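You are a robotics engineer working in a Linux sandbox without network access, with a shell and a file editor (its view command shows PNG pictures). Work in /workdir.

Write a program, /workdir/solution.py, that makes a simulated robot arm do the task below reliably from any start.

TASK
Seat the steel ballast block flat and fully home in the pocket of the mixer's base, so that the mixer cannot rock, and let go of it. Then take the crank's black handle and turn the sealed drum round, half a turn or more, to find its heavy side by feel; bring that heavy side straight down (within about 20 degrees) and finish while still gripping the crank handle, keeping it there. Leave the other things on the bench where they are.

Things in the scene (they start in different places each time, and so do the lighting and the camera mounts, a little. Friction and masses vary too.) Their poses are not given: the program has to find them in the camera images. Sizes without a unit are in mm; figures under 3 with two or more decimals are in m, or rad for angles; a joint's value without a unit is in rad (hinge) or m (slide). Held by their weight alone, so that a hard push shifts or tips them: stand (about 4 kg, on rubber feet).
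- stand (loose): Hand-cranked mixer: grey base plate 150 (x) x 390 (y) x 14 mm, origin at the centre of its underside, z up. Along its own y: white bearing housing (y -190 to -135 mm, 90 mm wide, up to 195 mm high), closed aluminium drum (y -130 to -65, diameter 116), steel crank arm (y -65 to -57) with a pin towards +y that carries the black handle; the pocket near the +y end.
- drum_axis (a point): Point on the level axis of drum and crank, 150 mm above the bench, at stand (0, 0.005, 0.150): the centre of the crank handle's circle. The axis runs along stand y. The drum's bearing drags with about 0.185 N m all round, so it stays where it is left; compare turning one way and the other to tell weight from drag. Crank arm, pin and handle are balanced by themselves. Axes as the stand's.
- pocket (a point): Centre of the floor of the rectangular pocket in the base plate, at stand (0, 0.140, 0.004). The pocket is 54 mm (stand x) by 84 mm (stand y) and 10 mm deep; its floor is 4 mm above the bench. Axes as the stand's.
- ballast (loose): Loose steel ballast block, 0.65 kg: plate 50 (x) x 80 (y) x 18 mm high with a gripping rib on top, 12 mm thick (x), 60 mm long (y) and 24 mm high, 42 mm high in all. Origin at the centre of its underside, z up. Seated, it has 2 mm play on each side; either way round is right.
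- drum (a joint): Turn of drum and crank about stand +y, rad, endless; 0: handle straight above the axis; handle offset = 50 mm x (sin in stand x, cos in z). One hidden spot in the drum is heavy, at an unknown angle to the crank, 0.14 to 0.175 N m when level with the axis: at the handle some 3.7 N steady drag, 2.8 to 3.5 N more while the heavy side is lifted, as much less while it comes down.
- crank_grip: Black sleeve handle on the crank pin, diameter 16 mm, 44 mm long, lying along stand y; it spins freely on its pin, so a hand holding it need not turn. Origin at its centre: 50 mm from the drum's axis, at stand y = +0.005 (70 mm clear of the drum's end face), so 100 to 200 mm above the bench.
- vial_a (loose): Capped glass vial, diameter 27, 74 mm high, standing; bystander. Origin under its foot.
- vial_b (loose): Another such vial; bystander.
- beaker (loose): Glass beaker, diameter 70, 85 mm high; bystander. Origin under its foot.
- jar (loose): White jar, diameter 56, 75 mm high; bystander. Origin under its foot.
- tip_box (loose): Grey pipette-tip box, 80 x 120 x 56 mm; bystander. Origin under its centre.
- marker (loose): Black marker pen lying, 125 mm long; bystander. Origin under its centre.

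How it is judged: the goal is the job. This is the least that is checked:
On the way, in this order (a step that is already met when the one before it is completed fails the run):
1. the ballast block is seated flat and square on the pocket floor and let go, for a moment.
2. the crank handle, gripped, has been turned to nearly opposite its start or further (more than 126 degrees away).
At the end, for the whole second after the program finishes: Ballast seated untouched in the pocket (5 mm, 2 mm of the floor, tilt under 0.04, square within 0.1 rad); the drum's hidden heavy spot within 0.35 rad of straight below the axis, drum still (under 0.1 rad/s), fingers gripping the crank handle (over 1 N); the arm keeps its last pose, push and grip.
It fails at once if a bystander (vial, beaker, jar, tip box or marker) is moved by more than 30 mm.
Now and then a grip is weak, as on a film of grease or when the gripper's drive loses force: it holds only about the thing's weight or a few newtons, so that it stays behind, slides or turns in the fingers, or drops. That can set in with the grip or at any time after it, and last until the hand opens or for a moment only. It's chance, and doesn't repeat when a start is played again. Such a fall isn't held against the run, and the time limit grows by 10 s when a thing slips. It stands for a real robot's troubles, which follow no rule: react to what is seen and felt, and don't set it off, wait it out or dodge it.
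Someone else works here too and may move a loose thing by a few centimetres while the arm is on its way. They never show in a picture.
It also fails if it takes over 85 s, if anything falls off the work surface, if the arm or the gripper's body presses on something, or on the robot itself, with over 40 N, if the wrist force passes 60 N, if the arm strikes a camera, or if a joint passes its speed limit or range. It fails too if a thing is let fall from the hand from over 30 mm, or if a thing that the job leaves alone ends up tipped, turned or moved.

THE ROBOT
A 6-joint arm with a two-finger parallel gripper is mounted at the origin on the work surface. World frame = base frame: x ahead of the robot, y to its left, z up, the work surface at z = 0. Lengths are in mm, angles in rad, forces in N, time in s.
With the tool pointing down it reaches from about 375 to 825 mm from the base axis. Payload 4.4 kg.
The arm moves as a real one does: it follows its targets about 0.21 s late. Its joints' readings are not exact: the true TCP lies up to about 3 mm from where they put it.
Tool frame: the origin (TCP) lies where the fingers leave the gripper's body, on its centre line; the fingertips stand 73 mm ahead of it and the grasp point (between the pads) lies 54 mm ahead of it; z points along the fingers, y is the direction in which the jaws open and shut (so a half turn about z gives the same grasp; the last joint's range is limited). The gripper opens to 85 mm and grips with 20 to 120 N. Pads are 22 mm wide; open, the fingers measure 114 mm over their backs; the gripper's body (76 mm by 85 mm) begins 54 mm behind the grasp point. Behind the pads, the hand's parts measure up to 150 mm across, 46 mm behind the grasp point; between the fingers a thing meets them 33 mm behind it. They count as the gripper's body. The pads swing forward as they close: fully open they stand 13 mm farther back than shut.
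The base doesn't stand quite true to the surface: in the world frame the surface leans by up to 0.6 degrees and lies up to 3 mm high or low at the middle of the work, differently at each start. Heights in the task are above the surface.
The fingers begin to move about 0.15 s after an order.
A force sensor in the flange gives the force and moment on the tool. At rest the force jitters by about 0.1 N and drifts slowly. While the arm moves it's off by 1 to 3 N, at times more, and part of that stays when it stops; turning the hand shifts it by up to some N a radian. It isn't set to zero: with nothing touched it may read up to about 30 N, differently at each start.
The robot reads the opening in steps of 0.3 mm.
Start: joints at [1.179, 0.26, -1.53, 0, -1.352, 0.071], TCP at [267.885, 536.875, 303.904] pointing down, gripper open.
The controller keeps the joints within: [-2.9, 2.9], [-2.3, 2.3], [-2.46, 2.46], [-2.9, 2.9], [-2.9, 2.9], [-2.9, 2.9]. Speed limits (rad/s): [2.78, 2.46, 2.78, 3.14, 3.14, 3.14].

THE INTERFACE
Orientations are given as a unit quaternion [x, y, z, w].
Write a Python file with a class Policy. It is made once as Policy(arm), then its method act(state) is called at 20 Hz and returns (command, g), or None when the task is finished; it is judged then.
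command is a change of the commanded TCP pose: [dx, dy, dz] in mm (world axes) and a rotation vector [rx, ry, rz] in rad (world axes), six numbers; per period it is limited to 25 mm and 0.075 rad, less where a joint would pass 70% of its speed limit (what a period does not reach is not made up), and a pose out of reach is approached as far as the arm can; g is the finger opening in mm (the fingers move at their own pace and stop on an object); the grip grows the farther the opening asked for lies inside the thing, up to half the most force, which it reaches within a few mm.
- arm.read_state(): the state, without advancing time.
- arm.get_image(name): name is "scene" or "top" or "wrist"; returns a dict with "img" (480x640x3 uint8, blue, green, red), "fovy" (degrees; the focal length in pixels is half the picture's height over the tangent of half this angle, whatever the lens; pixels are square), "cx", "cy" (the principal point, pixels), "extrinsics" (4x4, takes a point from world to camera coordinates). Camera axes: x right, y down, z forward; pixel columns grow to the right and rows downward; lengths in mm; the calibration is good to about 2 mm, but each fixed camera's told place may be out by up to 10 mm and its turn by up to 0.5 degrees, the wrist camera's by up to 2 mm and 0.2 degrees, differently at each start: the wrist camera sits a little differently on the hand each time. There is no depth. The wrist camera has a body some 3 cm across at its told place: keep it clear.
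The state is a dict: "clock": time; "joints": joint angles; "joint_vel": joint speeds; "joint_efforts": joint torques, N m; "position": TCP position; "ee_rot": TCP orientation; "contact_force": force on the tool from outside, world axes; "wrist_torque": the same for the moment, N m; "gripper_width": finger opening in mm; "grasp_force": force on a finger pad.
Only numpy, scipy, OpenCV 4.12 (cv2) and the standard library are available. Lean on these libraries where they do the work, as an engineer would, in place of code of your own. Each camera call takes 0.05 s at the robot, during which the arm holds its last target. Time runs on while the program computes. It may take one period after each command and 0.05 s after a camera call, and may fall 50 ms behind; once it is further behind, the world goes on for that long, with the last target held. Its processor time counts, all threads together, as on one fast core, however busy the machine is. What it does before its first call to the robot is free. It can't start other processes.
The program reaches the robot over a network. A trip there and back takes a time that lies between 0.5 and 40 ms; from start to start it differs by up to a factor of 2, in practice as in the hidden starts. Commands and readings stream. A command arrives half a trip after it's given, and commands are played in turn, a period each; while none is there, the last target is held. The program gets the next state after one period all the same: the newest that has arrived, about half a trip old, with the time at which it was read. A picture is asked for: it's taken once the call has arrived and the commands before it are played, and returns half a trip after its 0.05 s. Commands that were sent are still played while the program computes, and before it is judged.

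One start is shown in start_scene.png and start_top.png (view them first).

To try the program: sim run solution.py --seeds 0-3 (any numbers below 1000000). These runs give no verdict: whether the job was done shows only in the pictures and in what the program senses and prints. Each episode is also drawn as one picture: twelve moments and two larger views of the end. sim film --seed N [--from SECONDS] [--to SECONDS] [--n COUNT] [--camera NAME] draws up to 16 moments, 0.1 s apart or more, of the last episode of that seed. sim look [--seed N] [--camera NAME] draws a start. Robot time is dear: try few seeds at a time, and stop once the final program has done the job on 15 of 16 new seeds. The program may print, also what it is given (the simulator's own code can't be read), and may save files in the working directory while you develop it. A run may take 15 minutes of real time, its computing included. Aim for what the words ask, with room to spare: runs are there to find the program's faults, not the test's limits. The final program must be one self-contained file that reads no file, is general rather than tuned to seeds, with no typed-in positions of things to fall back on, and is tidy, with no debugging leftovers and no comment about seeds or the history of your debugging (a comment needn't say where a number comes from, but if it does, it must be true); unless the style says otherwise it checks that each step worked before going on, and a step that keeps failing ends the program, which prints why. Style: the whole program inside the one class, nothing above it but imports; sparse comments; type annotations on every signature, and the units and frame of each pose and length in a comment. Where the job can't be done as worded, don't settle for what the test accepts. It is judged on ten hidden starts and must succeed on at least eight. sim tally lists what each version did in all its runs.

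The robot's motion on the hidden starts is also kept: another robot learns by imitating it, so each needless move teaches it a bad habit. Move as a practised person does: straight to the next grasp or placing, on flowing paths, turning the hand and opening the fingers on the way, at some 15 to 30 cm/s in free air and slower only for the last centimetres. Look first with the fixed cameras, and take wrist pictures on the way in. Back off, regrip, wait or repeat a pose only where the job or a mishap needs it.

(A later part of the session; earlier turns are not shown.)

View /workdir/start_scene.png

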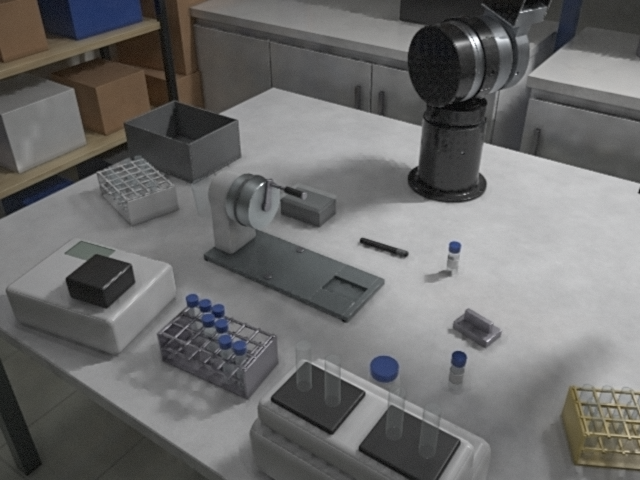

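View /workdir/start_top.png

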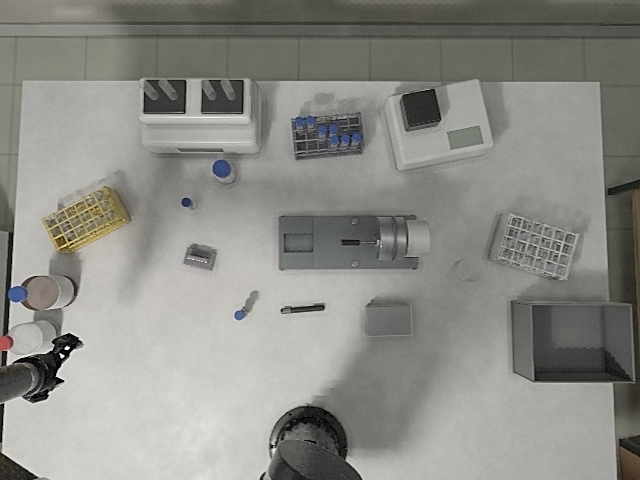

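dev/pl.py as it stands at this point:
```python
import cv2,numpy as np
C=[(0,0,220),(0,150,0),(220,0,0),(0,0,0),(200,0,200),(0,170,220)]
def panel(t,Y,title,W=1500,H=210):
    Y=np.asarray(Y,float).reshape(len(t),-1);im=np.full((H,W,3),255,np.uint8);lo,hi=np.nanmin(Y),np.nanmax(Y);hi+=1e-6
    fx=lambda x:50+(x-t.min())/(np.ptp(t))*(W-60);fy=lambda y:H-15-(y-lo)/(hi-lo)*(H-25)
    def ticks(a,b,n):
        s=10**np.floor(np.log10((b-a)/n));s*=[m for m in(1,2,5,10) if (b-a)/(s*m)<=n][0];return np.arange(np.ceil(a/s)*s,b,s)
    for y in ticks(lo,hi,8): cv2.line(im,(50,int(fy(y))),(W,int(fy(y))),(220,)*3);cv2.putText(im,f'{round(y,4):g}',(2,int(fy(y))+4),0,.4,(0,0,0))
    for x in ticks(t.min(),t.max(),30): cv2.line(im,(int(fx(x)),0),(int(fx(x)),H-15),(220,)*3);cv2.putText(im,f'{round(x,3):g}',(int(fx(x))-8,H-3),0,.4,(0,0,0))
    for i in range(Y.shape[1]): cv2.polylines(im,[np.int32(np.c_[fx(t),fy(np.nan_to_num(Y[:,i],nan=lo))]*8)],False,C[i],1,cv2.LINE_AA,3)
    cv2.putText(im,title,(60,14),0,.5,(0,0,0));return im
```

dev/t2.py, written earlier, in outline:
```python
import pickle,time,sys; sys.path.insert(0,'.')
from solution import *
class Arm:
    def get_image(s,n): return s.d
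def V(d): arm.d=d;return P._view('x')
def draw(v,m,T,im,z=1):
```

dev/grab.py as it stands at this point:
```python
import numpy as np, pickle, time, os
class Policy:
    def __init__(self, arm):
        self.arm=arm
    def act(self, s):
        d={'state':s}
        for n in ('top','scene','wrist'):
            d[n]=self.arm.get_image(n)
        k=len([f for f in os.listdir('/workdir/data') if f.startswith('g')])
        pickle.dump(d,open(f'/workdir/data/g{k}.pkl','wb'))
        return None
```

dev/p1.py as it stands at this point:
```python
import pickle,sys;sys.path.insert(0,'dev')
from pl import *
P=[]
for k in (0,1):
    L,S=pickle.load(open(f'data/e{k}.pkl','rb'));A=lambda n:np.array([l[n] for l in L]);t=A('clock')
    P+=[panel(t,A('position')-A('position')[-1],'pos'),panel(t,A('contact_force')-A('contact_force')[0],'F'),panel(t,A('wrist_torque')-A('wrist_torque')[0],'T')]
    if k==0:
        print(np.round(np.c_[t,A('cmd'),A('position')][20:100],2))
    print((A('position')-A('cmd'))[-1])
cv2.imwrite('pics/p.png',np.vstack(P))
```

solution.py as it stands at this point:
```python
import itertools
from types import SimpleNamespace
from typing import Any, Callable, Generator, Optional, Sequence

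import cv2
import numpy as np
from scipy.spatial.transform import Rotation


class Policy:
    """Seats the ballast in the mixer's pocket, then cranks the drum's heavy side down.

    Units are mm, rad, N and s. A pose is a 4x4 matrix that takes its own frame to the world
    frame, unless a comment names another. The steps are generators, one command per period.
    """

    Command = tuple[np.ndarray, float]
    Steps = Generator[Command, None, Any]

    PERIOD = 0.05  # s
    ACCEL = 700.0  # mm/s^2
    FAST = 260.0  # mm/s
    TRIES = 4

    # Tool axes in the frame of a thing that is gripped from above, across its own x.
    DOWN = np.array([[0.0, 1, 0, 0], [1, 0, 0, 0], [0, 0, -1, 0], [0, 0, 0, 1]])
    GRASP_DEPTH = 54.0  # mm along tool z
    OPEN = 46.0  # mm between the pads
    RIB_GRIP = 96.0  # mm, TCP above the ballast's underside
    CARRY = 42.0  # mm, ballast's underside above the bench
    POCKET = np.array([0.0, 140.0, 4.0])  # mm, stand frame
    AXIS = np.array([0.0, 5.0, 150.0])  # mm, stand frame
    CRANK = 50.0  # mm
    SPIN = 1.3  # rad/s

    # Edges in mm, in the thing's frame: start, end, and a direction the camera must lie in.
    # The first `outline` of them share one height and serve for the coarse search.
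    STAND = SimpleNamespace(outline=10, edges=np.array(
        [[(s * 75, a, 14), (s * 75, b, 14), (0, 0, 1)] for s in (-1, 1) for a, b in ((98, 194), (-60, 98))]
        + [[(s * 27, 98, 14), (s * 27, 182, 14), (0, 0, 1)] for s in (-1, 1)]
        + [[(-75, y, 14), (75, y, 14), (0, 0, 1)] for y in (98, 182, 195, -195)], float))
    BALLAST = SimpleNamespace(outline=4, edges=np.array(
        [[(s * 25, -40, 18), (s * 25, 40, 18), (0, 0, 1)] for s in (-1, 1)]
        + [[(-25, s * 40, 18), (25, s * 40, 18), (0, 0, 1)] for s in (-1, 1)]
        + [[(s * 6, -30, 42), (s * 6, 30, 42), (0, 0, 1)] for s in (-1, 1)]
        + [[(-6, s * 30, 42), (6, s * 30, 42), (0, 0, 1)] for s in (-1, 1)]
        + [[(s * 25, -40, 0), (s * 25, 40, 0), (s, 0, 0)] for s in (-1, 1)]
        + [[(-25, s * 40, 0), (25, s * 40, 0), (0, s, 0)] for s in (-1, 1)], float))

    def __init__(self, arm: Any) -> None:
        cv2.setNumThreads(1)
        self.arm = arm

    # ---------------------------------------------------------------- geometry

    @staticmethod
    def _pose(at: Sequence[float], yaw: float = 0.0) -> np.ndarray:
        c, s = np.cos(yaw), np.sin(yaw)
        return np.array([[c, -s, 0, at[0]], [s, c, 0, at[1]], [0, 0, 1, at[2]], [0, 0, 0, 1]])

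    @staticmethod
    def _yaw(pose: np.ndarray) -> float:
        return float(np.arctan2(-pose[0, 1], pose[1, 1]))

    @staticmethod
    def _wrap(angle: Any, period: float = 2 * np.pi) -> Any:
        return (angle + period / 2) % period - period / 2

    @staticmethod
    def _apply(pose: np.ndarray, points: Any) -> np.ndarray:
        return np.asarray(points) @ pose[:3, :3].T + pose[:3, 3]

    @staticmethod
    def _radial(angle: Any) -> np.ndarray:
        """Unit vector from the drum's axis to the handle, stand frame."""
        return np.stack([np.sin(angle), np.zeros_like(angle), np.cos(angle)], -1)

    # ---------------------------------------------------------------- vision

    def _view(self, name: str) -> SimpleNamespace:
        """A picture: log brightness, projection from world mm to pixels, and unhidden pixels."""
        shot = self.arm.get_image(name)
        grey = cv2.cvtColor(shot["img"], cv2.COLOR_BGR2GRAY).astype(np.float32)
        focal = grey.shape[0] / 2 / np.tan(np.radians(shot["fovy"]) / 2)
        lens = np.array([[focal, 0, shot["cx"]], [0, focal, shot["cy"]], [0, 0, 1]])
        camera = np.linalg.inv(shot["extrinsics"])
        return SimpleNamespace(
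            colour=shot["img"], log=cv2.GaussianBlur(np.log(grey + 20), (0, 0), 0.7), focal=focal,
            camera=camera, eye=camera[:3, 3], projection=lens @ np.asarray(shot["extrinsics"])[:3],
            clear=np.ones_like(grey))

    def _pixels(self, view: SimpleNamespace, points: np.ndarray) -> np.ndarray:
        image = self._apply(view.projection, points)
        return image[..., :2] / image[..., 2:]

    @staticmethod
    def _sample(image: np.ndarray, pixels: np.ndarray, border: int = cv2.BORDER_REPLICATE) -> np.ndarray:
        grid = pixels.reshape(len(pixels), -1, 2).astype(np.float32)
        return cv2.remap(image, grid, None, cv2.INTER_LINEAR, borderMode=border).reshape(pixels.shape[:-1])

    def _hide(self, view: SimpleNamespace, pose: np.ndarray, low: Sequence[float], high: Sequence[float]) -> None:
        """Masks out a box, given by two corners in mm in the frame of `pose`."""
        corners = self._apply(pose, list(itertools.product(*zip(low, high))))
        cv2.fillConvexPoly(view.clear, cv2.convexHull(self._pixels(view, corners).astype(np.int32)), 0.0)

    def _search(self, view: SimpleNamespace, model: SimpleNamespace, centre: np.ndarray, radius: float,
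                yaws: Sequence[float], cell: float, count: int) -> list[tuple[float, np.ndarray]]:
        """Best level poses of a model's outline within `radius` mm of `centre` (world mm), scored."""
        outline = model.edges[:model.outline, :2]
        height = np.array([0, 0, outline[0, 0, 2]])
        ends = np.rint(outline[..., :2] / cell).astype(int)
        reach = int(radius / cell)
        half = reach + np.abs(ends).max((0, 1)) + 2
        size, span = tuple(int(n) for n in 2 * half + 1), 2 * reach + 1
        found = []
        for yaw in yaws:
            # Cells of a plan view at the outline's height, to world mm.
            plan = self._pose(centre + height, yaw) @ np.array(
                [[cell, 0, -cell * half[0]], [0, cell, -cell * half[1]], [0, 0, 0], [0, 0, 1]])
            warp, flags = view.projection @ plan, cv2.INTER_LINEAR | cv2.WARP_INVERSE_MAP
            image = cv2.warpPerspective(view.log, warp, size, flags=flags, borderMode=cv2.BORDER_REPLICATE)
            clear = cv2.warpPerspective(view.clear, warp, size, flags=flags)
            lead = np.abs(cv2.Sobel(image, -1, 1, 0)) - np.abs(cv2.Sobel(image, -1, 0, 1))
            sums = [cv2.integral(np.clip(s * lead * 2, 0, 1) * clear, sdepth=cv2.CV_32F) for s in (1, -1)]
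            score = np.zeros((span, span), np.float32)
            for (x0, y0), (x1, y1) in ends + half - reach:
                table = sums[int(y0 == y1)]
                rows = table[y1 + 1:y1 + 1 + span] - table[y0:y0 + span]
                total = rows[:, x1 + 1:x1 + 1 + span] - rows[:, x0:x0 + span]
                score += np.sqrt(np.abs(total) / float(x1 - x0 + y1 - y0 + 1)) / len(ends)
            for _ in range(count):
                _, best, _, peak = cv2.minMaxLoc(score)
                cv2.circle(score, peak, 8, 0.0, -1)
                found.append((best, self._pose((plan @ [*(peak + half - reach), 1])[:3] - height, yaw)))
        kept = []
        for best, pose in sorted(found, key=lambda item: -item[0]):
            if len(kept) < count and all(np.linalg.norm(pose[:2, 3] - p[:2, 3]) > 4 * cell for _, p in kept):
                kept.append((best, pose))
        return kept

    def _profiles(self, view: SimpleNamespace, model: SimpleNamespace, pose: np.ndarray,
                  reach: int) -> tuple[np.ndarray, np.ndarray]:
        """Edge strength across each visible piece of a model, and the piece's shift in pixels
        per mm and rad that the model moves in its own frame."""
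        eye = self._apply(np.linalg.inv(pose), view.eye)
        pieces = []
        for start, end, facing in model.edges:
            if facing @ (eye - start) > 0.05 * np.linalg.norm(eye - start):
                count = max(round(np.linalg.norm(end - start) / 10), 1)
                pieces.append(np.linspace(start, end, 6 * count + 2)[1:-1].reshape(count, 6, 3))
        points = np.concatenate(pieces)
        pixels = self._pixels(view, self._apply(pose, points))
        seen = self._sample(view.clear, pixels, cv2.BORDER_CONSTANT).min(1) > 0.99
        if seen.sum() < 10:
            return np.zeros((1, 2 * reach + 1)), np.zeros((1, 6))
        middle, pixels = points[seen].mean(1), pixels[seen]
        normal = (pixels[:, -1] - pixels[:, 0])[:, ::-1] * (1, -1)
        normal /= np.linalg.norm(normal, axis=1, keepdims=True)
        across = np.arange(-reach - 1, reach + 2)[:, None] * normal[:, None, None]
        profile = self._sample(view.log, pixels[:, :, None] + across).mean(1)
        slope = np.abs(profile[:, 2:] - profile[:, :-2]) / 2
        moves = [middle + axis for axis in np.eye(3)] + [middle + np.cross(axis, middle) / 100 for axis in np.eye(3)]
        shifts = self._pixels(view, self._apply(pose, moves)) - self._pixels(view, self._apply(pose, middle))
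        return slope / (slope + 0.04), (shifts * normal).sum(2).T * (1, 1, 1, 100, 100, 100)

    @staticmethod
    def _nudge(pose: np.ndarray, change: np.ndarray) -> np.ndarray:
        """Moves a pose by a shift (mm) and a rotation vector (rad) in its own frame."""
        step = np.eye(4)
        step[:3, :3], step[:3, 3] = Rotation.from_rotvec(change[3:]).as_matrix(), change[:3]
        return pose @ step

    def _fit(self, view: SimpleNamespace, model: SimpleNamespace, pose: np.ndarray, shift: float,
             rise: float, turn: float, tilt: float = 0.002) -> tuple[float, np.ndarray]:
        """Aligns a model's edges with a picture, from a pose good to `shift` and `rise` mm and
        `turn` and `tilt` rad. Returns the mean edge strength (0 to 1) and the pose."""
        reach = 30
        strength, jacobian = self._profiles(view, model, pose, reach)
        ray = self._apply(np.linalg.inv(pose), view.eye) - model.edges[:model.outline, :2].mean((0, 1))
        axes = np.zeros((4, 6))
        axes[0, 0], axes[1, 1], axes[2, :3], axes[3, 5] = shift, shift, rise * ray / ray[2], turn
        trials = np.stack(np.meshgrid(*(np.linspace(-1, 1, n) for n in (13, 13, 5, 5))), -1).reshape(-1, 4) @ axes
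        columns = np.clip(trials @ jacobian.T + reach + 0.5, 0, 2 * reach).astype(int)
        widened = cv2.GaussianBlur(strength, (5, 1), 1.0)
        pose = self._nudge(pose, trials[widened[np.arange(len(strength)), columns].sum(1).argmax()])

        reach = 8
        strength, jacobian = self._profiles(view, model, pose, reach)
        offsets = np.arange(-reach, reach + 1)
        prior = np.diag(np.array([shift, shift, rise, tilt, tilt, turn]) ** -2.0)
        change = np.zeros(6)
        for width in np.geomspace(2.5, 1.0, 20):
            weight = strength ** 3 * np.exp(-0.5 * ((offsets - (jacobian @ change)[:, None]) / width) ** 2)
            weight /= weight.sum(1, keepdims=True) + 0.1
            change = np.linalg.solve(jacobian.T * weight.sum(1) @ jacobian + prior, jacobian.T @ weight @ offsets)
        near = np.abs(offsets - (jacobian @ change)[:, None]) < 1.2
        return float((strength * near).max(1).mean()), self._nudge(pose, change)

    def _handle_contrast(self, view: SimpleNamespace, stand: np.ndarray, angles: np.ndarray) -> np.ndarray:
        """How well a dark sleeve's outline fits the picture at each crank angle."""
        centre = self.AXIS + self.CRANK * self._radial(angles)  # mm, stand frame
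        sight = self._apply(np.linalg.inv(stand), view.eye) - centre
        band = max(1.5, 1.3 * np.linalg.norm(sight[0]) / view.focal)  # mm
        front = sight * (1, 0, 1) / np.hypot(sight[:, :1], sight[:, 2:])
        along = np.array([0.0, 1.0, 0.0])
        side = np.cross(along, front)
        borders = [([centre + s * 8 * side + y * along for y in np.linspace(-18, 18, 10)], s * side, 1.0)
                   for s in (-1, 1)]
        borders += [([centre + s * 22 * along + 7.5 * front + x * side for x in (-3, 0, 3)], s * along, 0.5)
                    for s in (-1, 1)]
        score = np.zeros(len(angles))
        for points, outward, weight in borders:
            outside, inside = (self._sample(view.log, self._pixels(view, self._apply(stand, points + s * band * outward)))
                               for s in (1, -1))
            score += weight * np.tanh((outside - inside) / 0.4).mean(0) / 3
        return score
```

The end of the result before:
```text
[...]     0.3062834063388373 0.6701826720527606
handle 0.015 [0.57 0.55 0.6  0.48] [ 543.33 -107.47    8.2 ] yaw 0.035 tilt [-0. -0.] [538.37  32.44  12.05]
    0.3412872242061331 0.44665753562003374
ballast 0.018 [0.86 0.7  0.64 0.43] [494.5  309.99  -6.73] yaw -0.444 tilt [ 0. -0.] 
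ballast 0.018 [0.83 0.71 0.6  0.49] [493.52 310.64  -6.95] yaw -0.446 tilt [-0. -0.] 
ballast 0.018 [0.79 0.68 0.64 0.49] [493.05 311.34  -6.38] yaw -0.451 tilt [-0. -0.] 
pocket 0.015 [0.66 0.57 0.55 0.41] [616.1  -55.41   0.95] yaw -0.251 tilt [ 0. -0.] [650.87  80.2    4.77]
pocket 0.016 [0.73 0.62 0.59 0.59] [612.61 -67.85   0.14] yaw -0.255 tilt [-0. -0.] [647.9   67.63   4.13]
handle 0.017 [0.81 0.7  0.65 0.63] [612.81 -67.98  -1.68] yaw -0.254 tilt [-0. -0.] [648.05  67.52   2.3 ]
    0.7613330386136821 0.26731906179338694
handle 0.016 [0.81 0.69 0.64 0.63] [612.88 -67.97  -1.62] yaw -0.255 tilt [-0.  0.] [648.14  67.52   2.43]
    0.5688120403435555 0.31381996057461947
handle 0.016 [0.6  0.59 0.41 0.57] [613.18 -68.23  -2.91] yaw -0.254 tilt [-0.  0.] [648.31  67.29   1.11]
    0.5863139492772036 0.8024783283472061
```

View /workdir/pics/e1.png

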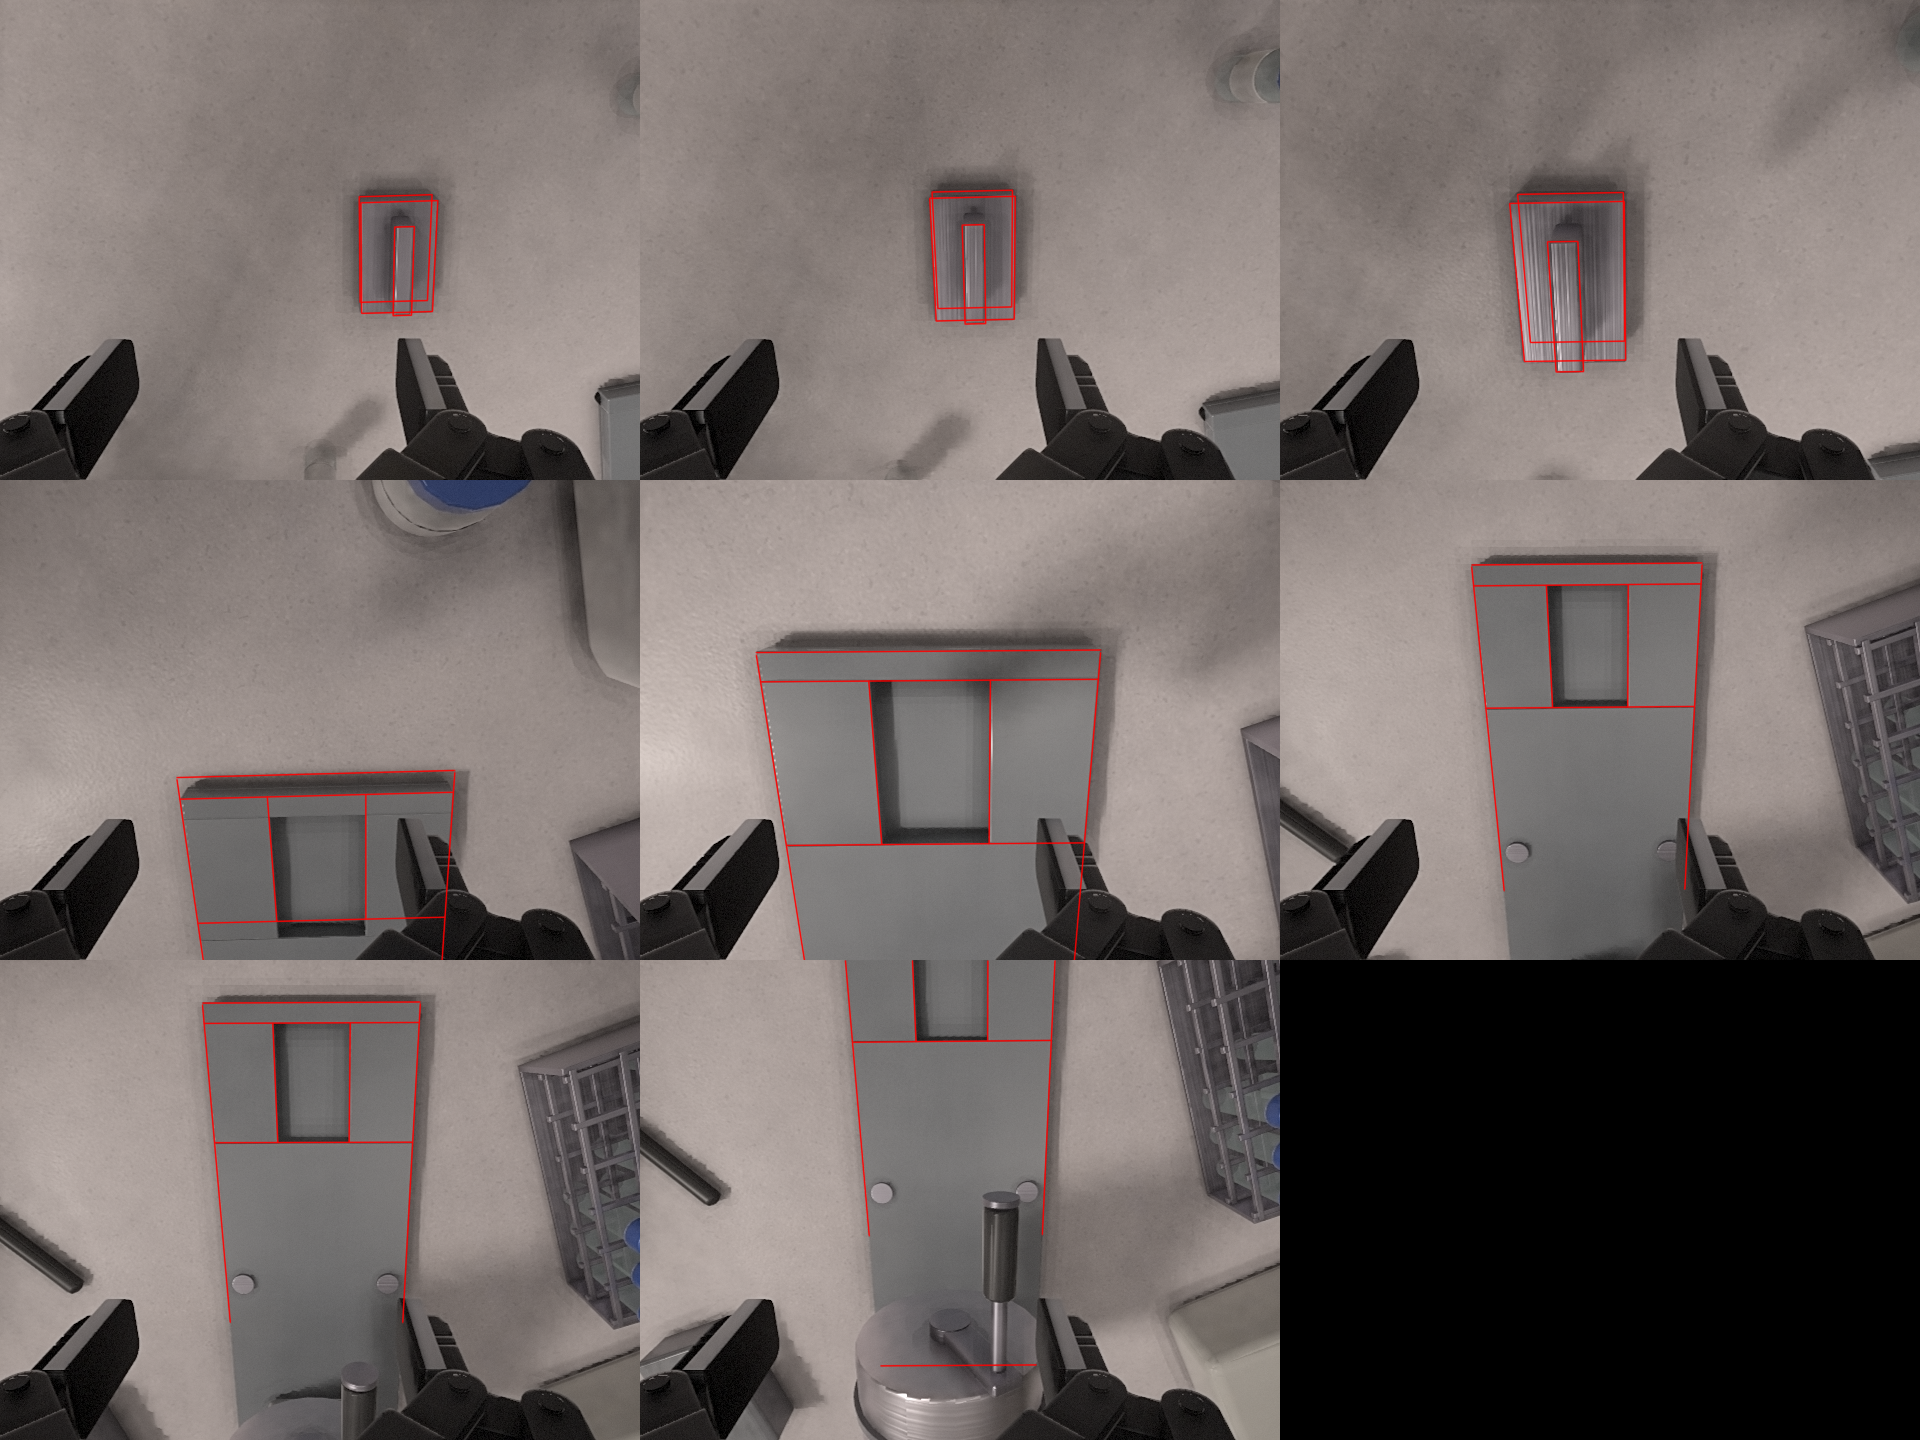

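```bash
cd /workdir; cat > dev/m4.py <<'E'
import pickle,cv2,numpy as np
I=[]
for k in (0,1):
    L,S=pickle.load(open(f'data/e{k}.pkl','rb'))
    im=S[4][2]['img'];x,y=((150,135),(210,175))[k];I.append(cv2.resize(cv2.convertScaleAbs(im[y:y+210,x:x+160],alpha=1.7),None,fx=5,fy=5,interpolation=cv2.INTER_CUBIC))
cv2.imwrite('pics/z.png',np.hstack(I))
E
python3 dev/m4.py
```

View /workdir/pics/z.png

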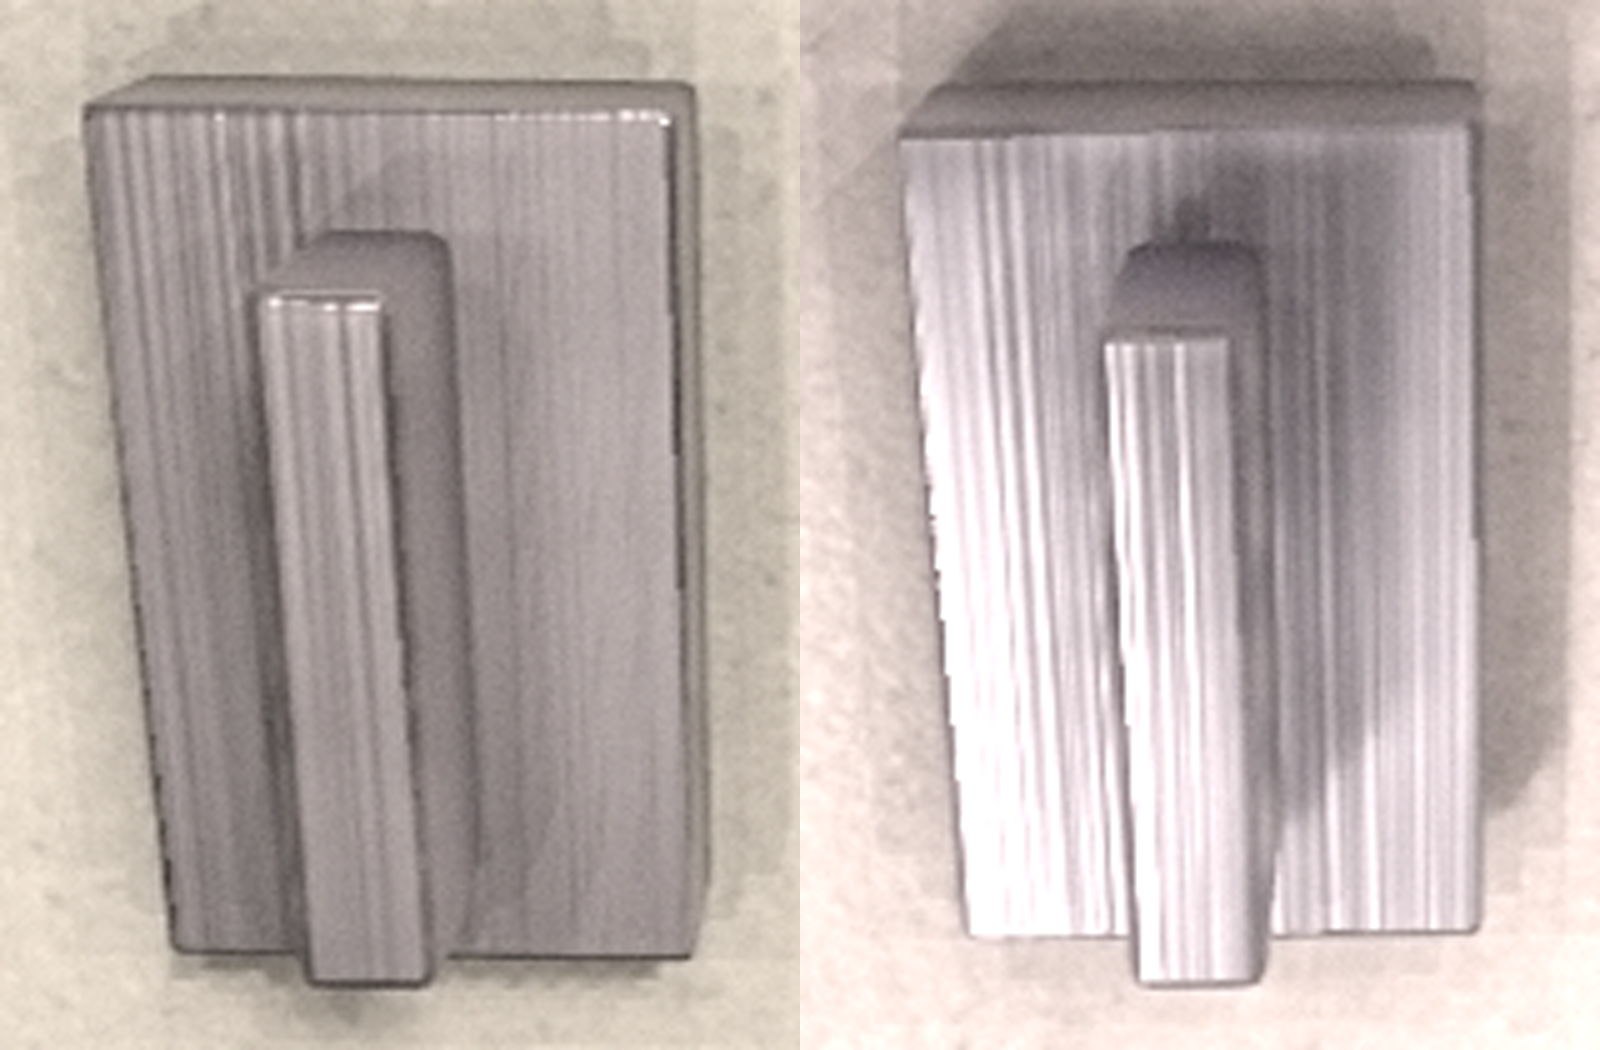

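```bash
cd /workdir; python3 - <<'E'
s=open('solution.py').read()
a=s.index('    BALLAST = ');b=s.index('    # ---------------------------------------------------------------- geometry')
s=s[:a]+'''    # The ballast's edges are rounded, so they show about 0.5 mm inside its size.
    BALLAST = SimpleNamespace(outline=4, edges=np.array(
        [[(s * 24.5, -39, 17.6), (s * 24.5, 39, 17.6), (0, 0, 1)] for s in (-1, 1)]
        + [[(-24, s * 39.5, 17.6), (24, s * 39.5, 17.6), (0, 0, 1)] for s in (-1, 1)]
        + [[(s * 5.4, -29, 41.6), (s * 5.4, 29, 41.6), (0, 0, 1)] for s in (-1, 1)]
        + [[(-5, s * 29.4, 41.6), (5, s * 29.4, 41.6), (0, 0, 1)] for s in (-1, 1)]
        + [[(s * 24.8, -39, 0.5), (s * 24.8, 39, 0.5), (s, 0, 0)] for s in (-1, 1)]
        + [[(-24, s * 39.8, 0.5), (24, s * 39.8, 0.5), (0, s, 0)] for s in (-1, 1)], float))

    def __init__(self, arm: Any) -> None:
        cv2.setNumThreads(1)
        self.arm = arm
        self.job = self._job()
        self.state: dict = {}
        self.forces: list[np.ndarray] = []  # N and N m, world axes, one reading per period
        self.target = np.eye(4)  # commanded TCP pose
        self.velocity = np.zeros(3)  # mm/s, of the target, world axes
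        self.opening = self.OPEN  # mm, commanded
        self.mount = np.eye(4)  # tool pose in the wrist camera's frame
        self.stand = np.eye(4)
        self.ballast = np.eye(4)
        self.angle = 0.0  # rad, the crank's
        self.felt: list[tuple[float, float, float]] = []  # crank angle, sense of turning, push in N

    def act(self, state: dict) -> Optional[Command]:
        self.state = state
        self.forces.append(np.r_[state["contact_force"], state["wrist_torque"]])
        try:
            return next(self.job, None)
        except RuntimeError as error:
            print(f"Stopped at {state['clock']:.1f} s: {error}")
            return None

'''+s[b:]
s=s.replace("cv2.circle(score, peak, 8, 0.0, -1)","cv2.circle(score, peak, 3, 0.0, -1)").replace("> 4 * cell for","> 2 * cell for")
s+='''
    def _wrist_view(self) -> SimpleNamespace:
        """A wrist picture, with the tool's pose at that moment and the fingers masked out."""
        view = self._view("wrist")
        view.tool = view.camera @ self.mount
        gap = self.state["gripper_width"] / 2
        for s in (-1, 1):
            self._hide(view, view.tool, (-13, s * (gap - 1), 25), (13, s * (gap + 16), 75))
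            self._hide(view, view.tool, (-21, 0, -5), (21, s * (gap + 45), 30))
        return view

    def _survey(self) -> None:
        """Finds the stand, the crank and the ballast with the fixed cameras."""
        top, scene = self._view("top"), self._view("scene")
        self.mount = np.linalg.inv(self._view("wrist").camera) @ self._tool()
        below = top.eye - top.camera[:3, 2] * top.eye[2] / top.camera[2, 2]  # mid-picture, on the bench
        score, stand = self._search(top, self.STAND, below, 300, np.radians(np.arange(-180, 180, 4)), 4.0, 1)[0]
        if score < 0.65:
            raise RuntimeError("the mixer is not to be seen")
        self.stand = self._fit(top, self.STAND, stand, 5, 0.5, 0.035)[1]
        stand = self._search(scene, self.STAND, stand[:3, 3], 45, [self._yaw(self.stand)], 2.5, 1)[0][1]
        stand = self._fit(scene, self.STAND, stand, 3, 0.5, 0.02)[1]
        angles = np.linspace(-np.pi, np.pi, 240)
        contrast = self._handle_contrast(top, self.stand, angles) + self._handle_contrast(scene, stand, angles)
        self.angle = angles[contrast.argmax()]

        # The pocket and the lab equipment have rectangles too; the ballast lies free on the bench.
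        busy = cv2.blur(np.minimum(cv2.magnitude(cv2.Sobel(top.log, -1, 1, 0), cv2.Sobel(top.log, -1, 0, 1)), 1), (3, 3))
        ring = [(x, y, 0) for x in range(-60, 61, 10) for y in range(-75, 76, 10) if abs(x) > 45 or abs(y) > 60]
        found = []
        for score, pose in self._search(top, self.BALLAST, below, 420, np.radians(np.arange(-90, 90, 9)), 2.8, 25):
            on_stand = np.all(np.abs(self._apply(np.linalg.inv(self.stand), pose[:3, 3])[:2]) < (85, 205))
            if not on_stand and 350 < np.linalg.norm(pose[:2, 3]) < 825:
                there = pose[:3, 3] + stand[:3, 3] - self.stand[:3, 3]
                score += self._search(scene, self.BALLAST, there, 14, [self._yaw(pose)], 2.0, 1)[0][0]
                found.append((score - 2 * self._sample(busy, self._pixels(top, self._apply(pose, ring))).mean(), pose))
        if not found:
            raise RuntimeError("the ballast is not to be seen")
        self.ballast = self._fit(top, self.BALLAST, max(found, key=lambda item: item[0])[1], 3, 0.5, 0.08)[1]

    def _see_stand(self, view: SimpleNamespace, radius: float) -> bool:
        """Updates the stand's pose from a wrist picture, looking up to `radius` mm away."""
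        yaws = self._yaw(self.stand) + np.linspace(-1, 1, 9) * radius / 300
        fits = [self._fit(view, self.STAND, pose, 4, 4, 0.015)
                for _, pose in self._search(view, self.STAND, self.stand[:3, 3], radius, yaws, 2.0, 4)]
        score, pose = max(fits, key=lambda item: item[0])
        if score > 0.4:
            self.stand = pose
        return score > 0.4

    def _see_ballast(self, view: SimpleNamespace, radius: float) -> bool:
        """Updates the loose ballast's pose from a wrist picture, looking up to `radius` mm away."""
        yaws = self._yaw(self.ballast) + np.radians(np.arange(-90, 90, 6))
        fits = [self._fit(view, self.BALLAST, pose, 5, 4, 0.06)
                for _, pose in self._search(view, self.BALLAST, self.ballast[:3, 3] * (1, 1, 0), radius, yaws, 1.5, 3)]
        score, pose = max(fits, key=lambda item: item[0])
        if score > 0.5:
            self.ballast = self._facing(pose)
        return score > 0.5

    def _facing(self, ballast: np.ndarray) -> np.ndarray:
        """The ballast's pose, taken the way round that is nearer to the stand's."""
        return ballast if ballast[:3, 1] @ self.stand[:3, 1] > 0 else ballast @ self._pose((0, 0, 0), np.pi)

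    # ---------------------------------------------------------------- motion

    def _tool(self) -> np.ndarray:
        pose = self._pose(self.state["position"])
        pose[:3, :3] = Rotation.from_quat(self.state["ee_rot"]).as_matrix()
        return pose

    def _above(self, thing: np.ndarray, offset: Sequence[float]) -> np.ndarray:
        """Tool pose pointing down at `offset` (mm, in the thing's frame), jaws along its x."""
        return thing @ self._pose(offset) @ self.DOWN

    def _wrench(self, periods: int) -> np.ndarray:
        return np.mean(self.forces[-periods:], 0)

    def _command(self, pose: np.ndarray) -> Command:
        shift = pose[:3, 3] - self.target[:3, 3]
        turn = Rotation.from_matrix(pose[:3, :3] @ self.target[:3, :3].T).as_rotvec()
        self.target, self.velocity = pose.copy(), shift / self.PERIOD
        return np.r_[shift, turn], self.opening

    def _hold(self, seconds: float, until: Callable[[], bool] = bool) -> Steps:
        for _ in range(round(seconds / self.PERIOD)):
            if until():
                return True
            yield self._command(self.target)
        return until()

    def _go(self, goal: np.ndarray, speed: float, within: float = 0.0, leave: float = 0.0,
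            until: Callable[[], bool] = bool) -> Steps:
        """Steers the target towards a pose, to pass `within` mm of it at `leave` mm/s.
        Returns whether `until` cut the move short."""
        while not until():
            pose = self.target.copy()
            gap = goal[:3, 3] - pose[:3, 3]
            distance = np.linalg.norm(gap)
            turn = Rotation.from_matrix(goal[:3, :3] @ pose[:3, :3].T)
            if distance <= within + 1e-6 and turn.magnitude() < 0.002 + within / 300:
                return False
            ahead = max(distance - within, 1e-6)
            wanted = min(speed, np.sqrt(leave ** 2 + self.ACCEL * ahead))
            change = gap / max(distance, 1e-6) * wanted - self.velocity
            change *= min(1.0, self.ACCEL * self.PERIOD / max(np.linalg.norm(change), 1e-6))
            step = (self.velocity + change) * self.PERIOD
            if distance < max(np.linalg.norm(step), 0.5):
                step = gap
            share = min(1.0, 1.3 * max(np.linalg.norm(step), 0.5) / ahead, 0.05 / max(turn.magnitude(), 1e-6))
            pose[:3, 3] += step
            pose[:3, :3] = (turn ** share).as_matrix() @ pose[:3, :3]
            yield self._command(pose)
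        return True

    def _grip(self, width: float) -> Steps:
        """Closes the fingers; returns whether they hold something about `width` mm thick firmly."""
        self.opening = 0.0
        yield from self._hold(1.2, lambda: self.state["grasp_force"] > 40 or self.state["gripper_width"] < width - 5)
        return self.state["grasp_force"] > 20 and abs(self.state["gripper_width"] - width) < 4

    def _let_go(self) -> Steps:
        self.opening = self.OPEN
        width = self.state["gripper_width"]
        yield from self._hold(1.0, lambda: self.state["gripper_width"] > min(width + 5, self.OPEN - 2))

    def _rise(self, height: float) -> Steps:
        yield from self._go(self._pose((0, 0, height + 15)) @ self.target, self.FAST, 15, 150)

    # ---------------------------------------------------------------- ballast

    def _pick(self) -> Steps:
        """Grips the ballast's rib, looking on the way in; returns whether the grip is good."""
        yield from self._go(self._above(self.ballast, (0, 0, self.RIB_GRIP + 80)), self.FAST, 35, 170)
        self._see_ballast(self._wrist_view(), 90)
        for _ in range(self.TRIES):
            expected = self.ballast[:2, 3]
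            yield from self._go(self._above(self.ballast, (0, 0, self.RIB_GRIP + 36)), 170, 6, 70)
            if not self._see_ballast(self._wrist_view(), 60):
                return False
            if np.linalg.norm(self.ballast[:2, 3] - expected) < 8:
                break
        zero = self._wrench(6)

        def bumped() -> bool:
            return self._wrench(1)[2] - zero[2] > 8

        if (yield from self._go(self._above(self.ballast, (0, 0, self.RIB_GRIP)), 80, until=bumped)) \\
                or (yield from self._hold(0.15, bumped)):
            return False
        return (yield from self._grip(12.0))

    def _dropped(self) -> bool:
        return self.state["gripper_width"] < 7

    def _see_held(self, held: np.ndarray, radius: float) -> np.ndarray:
        """Updates the stand's pose and returns the ballast's in the tool frame, from one picture."""
        view = self._wrist_view()
        score, ballast = self._fit(view, self.BALLAST, view.tool @ held, 3, 4, 0.01)
        self._hide(view, ballast, (-27, -42, -1), (27, 42, 20))
        self._hide(view, ballast, (-8, -32, 18), (8, 32, 44))
        self._see_stand(view, radius)
        return np.linalg.inv(view.tool) @ ballast

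    def _place(self) -> Steps:
        """Carries the ballast over and lowers it; returns whether it reached the pocket's floor."""
        held = np.linalg.inv(self._tool()) @ self.ballast  # ballast in the tool frame
        held[:3, :3], held[1, 3] = self.DOWN[:3, :3], 0.0
        aim = np.zeros(3)  # mm, stand frame: correction learnt from touching the rim

        def over_pocket(height: float) -> np.ndarray:
            level = self._pose(self._apply(self.stand, self.POCKET + aim + (0, 0, height)), self._yaw(self.stand))
            return level @ np.linalg.inv(held)

        lifted = self._pose((0, 0, self.CARRY)) @ self.target
        if (yield from self._go(lifted, 150, 20, 150, self._dropped)) \\
                or (yield from self._go(over_pocket(self.CARRY - 4), self.FAST, 45, 170, self._dropped)):
            return False
        held = self._see_held(held, 60)
        for _ in range(self.TRIES):
            if (yield from self._go(over_pocket(26), 170, until=self._dropped)):
                return False
            held = self._see_held(held, 20)
            yield from self._go(over_pocket(17), 50, 1, 25, self._dropped)
            zero = self._wrench(5)

            def landed() -> bool:
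                return self._wrench(1)[2] - zero[2] > 4 or self._dropped()

            yield from self._go(over_pocket(-10), 20, until=landed)
            if self._dropped():
                return False
            load = self._wrench(1) - zero
            yield self._command(self._pose((0, 0, self.state["position"][2] - self.target[2, 3])) @ self.target)
            if self._apply(np.linalg.inv(self.stand) @ self._tool(), held[:3, 3])[2] < self.POCKET[2] + 5:
                return True
            # The moment shows which side came down on the rim.
            side = self.stand[:3, :3].T @ (-load[4], load[3], 0) / (25, 40, 1)
            aim -= 2.0 * side / np.linalg.norm(side)
        raise RuntimeError("the ballast will not enter the pocket")

    def _seated(self) -> bool:
        view = self._wrist_view()
        self._see_stand(view, 10)
        home = self.stand @ self._pose(self.POCKET)
        score, ballast = self._fit(view, self.BALLAST, home, 4, 2, 0.04, 0.05)
        self.ballast = ballast
        error = np.linalg.inv(home) @ ballast
        return score > 0.45 and np.linalg.norm(error[:2, 3]) < 5 and error[2, 2] > np.cos(0.08)

    def _seat(self) -> Steps:
        for _ in range(self.TRIES):
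            placed = (yield from self._pick()) and (yield from self._place())
            if not placed:
                self.ballast = self._pose(self.state["position"] * (1, 1, 0), self._yaw(self.ballast))
            yield from self._let_go()
            yield from self._rise(25)
            if placed:
                yield from self._go(self._over_handle(80, 45), self.FAST, 70, 200)
                if self._seated():
                    return
        raise RuntimeError("the ballast could not be seated")

    # ---------------------------------------------------------------- crank

    def _over_handle(self, back: float, height: float) -> np.ndarray:
        """Tool pose `back` mm along stand y and `height` mm above the one that grips the handle."""
        handle = self.AXIS + self.CRANK * self._radial(self.angle)
        return self._above(self.stand, handle + (0, back, self.GRASP_DEPTH + height))

    def _take_handle(self) -> Steps:
        yield from self._go(self._over_handle(0, 48), self.FAST, 10, 80)
        view = self._wrist_view()
        angles = self.angle + np.linspace(-0.6, 0.6, 241)
        contrast = self._handle_contrast(view, self.stand, angles)
        self.angle = angles[contrast.argmax()]
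        if contrast.max() < 0.3:
            return False
        yield from self._go(self._over_handle(0, 0), 90)
        yield from self._hold(0.2)
        self.zero = self._wrench(30)
        return (yield from self._grip(16.0))

    def _turn(self, goal: float) -> Steps:
        axes = self.stand[:3, :3]
        centre = self.target[:3, 3] - self.CRANK * axes @ self._radial(self.angle)
        rate = 0.0
        while abs(goal - self.angle) > 1e-6:
            left = goal - self.angle
            rate = min(self.SPIN, rate + 4 * self.PERIOD, np.sqrt(6 * abs(left)), abs(left) / self.PERIOD)
            self.angle += np.sign(left) * rate * self.PERIOD
            at = axes.T @ (self.state["position"] - centre)
            angle = np.arctan2(at[0], at[2])
            force = axes.T @ (self._wrench(1) - self.zero)[:3]
            radial = self._radial(angle)
            self.felt.append((angle, np.sign(left), -force @ self._radial(angle + np.pi / 2)))
            centre += axes @ (radial * (force @ radial) + (0, force[1], 0)) * 0.15 * self.PERIOD
            pose = self.target.copy()
            pose[:3, 3] = centre + self.CRANK * axes @ self._radial(self.angle)
            yield self._command(pose)

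    def _job(self) -> Steps:
        self.target = self._tool()
        self._survey()
        yield from self._seat()
        if not (yield from self._take_handle()):
            raise RuntimeError("no handle")
        a = self.angle
        yield from self._turn(a + 6.8)
        yield from self._turn(a)
        yield from self._hold(1)
'''
open('solution.py','w').write(s)
E
cat > dev/tail.py <<'E'

import pickle as _pk, os as _os
_Base=Policy
class _Arm:
    def __init__(s,a,p): s.a=a;s.p=p
    def get_image(s,n):
        d=s.a.get_image(n);s.p.shots.append((n,s.p.state['clock'],d,dict(s.p.state)));return d
class Policy(_Base):
    def __init__(s,arm):
        s.shots=[];s.log=[];s.fits=[];super().__init__(_Arm(arm,s))
    def say(s,*a):
        np.set_printoptions(precision=2,suppress=True,linewidth=200);print(f"{s.state['clock']:5.2f}",*a)
    def fmt(s,T): return f'{T[:3,3]} yaw {s._yaw(T):.3f} tilt {T[2,:2]}'
    def _fit(s,v,m,*a,**k):
        r=super()._fit(v,m,*a,**k);s.fits.append((len(s.shots)-1,m is s.STAND,r));return r
    def best(s,st):
        return max([f[2][0] for f in s.fits if f[0]==len(s.shots)-1 and f[1]==st],default=0)
    def _see_stand(s,v,*a):
        r=super()._see_stand(v,*a);s.say(f'stand {r} {s.best(True):.2f}',s._apply(s.stand,s.POCKET),f'{s._yaw(s.stand):.3f}');return r
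    def _see_ballast(s,v,*a):
        r=super()._see_ballast(v,*a);s.say(f'ballast {r} {s.best(False):.2f}',s.fmt(s.ballast));return r
    def _see_held(s,*a):
        r=super()._see_held(*a);s.say(f'held {s.best(False):.2f}',None if r is None else (r[:3,3],r[:3,:3].ravel()[[0,2,5]]));return r
    def _seated(s):
        r=super()._seated();s.say(f'seated {r} {s.best(False):.2f}',s.fmt(np.linalg.inv(s.stand@s._pose(s.POCKET))@s.ballast));return r
    def _pick(s):
        r=yield from super()._pick();s.say('pick',r,s.state['gripper_width'],round(s.state['grasp_force']));return r
    def _place(s):
        r=yield from super()._place();s.say('place',r,s._apply(np.linalg.inv(s.stand),s.state['position'])-s.POCKET);return r
    def _take_handle(s):
        a=s.angle;r=yield from super()._take_handle();s.say(f'handle {r} {a:.2f} -> {s.angle:.2f}',s.state['gripper_width'],round(s.state['grasp_force']));return r
    #MORE
    def act(s,st):
        try: r=super().act(st)
        except Exception:
            import traceback;print(traceback.format_exc());r=None
        s.log.append(dict(st,cmd=s.target[:3,3].copy(),g=s.opening,angle=s.angle))
        if r is None:
            k=len([f for f in _os.listdir('/workdir/data') if f.startswith('r')])
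            _pk.dump(dict(log=s.log,shots=s.shots,fits=s.fits,felt=s.felt,stand=s.stand,mount=s.mount,zero=getattr(s,'zero',None)),open(f'/workdir/data/r{k}.pkl','wb'));print('log',k)
        return r
E
cat > dev/run.sh <<'E'
cd /workdir; cat solution.py dev/tail.py $2 > dev/logged.py; sim run dev/logged.py --seeds $1
E
cat > dev/show.py <<'E'
import pickle,sys;sys.path.insert(0,'dev')
from pl import *
from t2 import P,V,draw
k=sys.argv[1];D=pickle.load(open(f'data/r{k}.pkl','rb'));L=D['log']
if len(sys.argv)>2: L=[l for l in L if float(sys.argv[2])<=l['clock']<=float(sys.argv[3])]
A=lambda n:np.array([l[n] for l in L]);t=A('clock')
cv2.imwrite('pics/p.png',np.vstack([panel(t,A('position')-A('position')[-1]*[1,1,0],'pos'),panel(t[1:],np.c_[np.linalg.norm(np.diff(A('position'),axis=0),axis=1)/np.diff(t)],'speed'),panel(t[5:],A('position')[5:]-np.stack([np.interp(t[5:]-.27,t,c) for c in A('cmd').T],1),'err'),panel(t,A('contact_force')-D['log'][0]['contact_force'],'F'),panel(t,A('wrist_torque')-D['log'][0]['wrist_torque'],'T'),panel(t,np.c_[A('gripper_width'),A('grasp_force'),A('g')],'grip')]))
I=[]
for i,(n,c,d,st) in enumerate(D['shots']):
    if i<3: continue
    v=V(d);o=d['img'].copy()
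    for stand in (True,False):
        f=[x[2] for x in D['fits'] if x[0]==i and x[1]==stand]
        if f: draw(v,P.STAND if stand else P.BALLAST,max(f,key=lambda x:x[0])[1],o)
    cv2.putText(o,f'{i} {c:.2f}',(5,20),0,.7,(0,255,255),2);I.append(o)
I=I[:12];I+=[I[0]*0]*(-len(I)%3);cv2.imwrite('pics/e.png',np.vstack([np.hstack(I[r:r+3]) for r in range(0,len(I),3)]))
E
bash dev/run.sh 4-4; python3 dev/show.py 0
```

View /workdir/pics/p.png

View /workdir/pics/e.png

```text
seed 4: stopped at 8.46 s: the force at the wrist passed 60 N (8.46 s, 0.17 s of it while the program computed)
  peaks (forces smoothed over 0.04 s; joint_speed as a share of its limit): {'wrist_N': 60.97, 'joint_speed': 0.2}
  printed:
     1.82 ballast True 0.64 [494.68399249 310.98500844  -3.9659891 ] yaw -0.445 tilt [ 0.00063997 -0.00027632]
     2.35 ballast True 0.66 [494.01 312.27  -3.26] yaw -0.448 tilt [-0. -0.]
     3.59 pick True 10.920000000000002 61
     4.99 stand True 0.56 [648.04  66.28   1.96] -0.249
     4.99 held 0.71 (array([ 2.34,  0.07, 91.55]), array([-0.,  0.,  0.]))
     5.58 stand True 0.49 [650.03  76.19   4.19] -0.259
     5.58 held 0.71 (array([ 2.11,  0.09, 91.84]), array([0.01, 0.  , 0.  ]))
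     6.96 stand True 0.58 [648.29  68.22   3.25] -0.236
     6.96 held 0.70 (array([ 2.74,  0.8 , 88.34]), array([0.01, 0.  , 0.  ]))
     8.40 place True [ 1.7  -2.16 92.3 ]
seed 4 drawn, picture: /workdir/pics/film_15_4.png
1 run
Traceback (most recent call last):
  File "/workdir/dev/show.py", line 4, in <module>
    k=sys.argv[1];D=pickle.load(open(f'data/r{k}.pkl','rb'));L=D['log']
                                ~~~~^^^^^^^^^^^^^^^^^^^^^^^
FileNotFoundError: [Errno 2] No such file or directory: 'data/r0.pkl'
```

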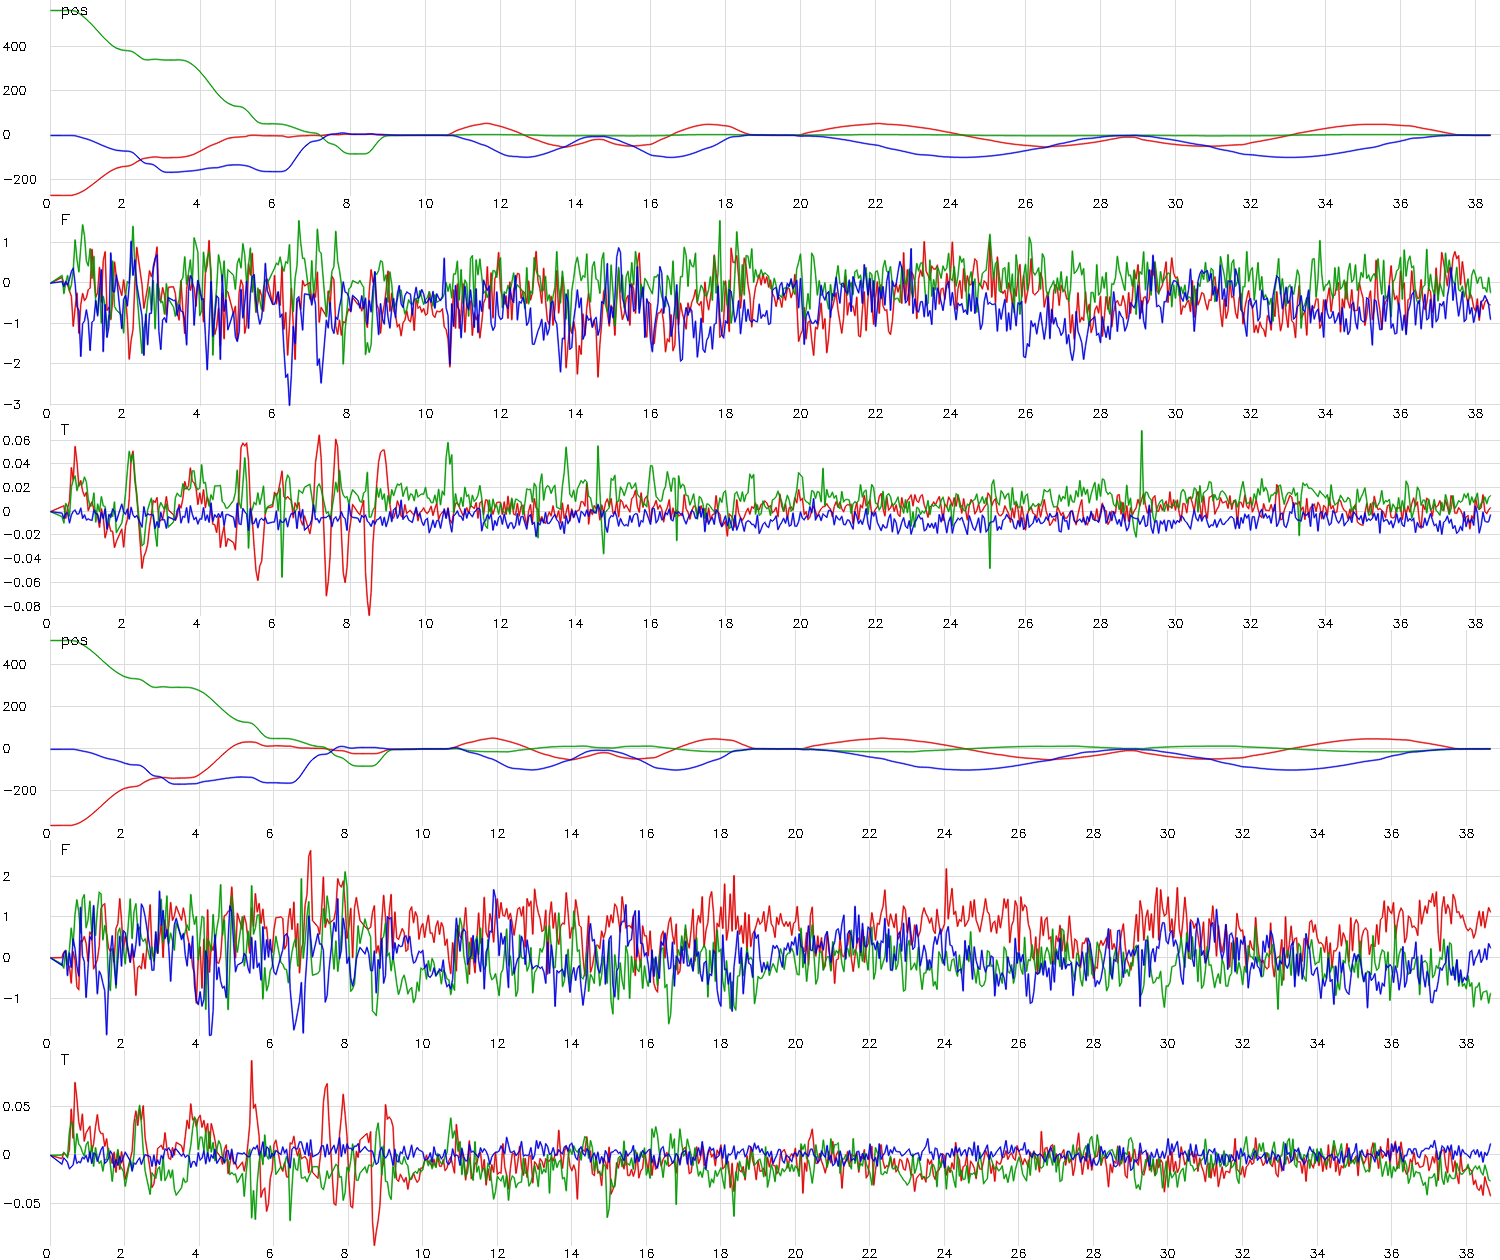

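```text
The path /workdir/pics/e.png does not exist. Please provide a valid path.
```

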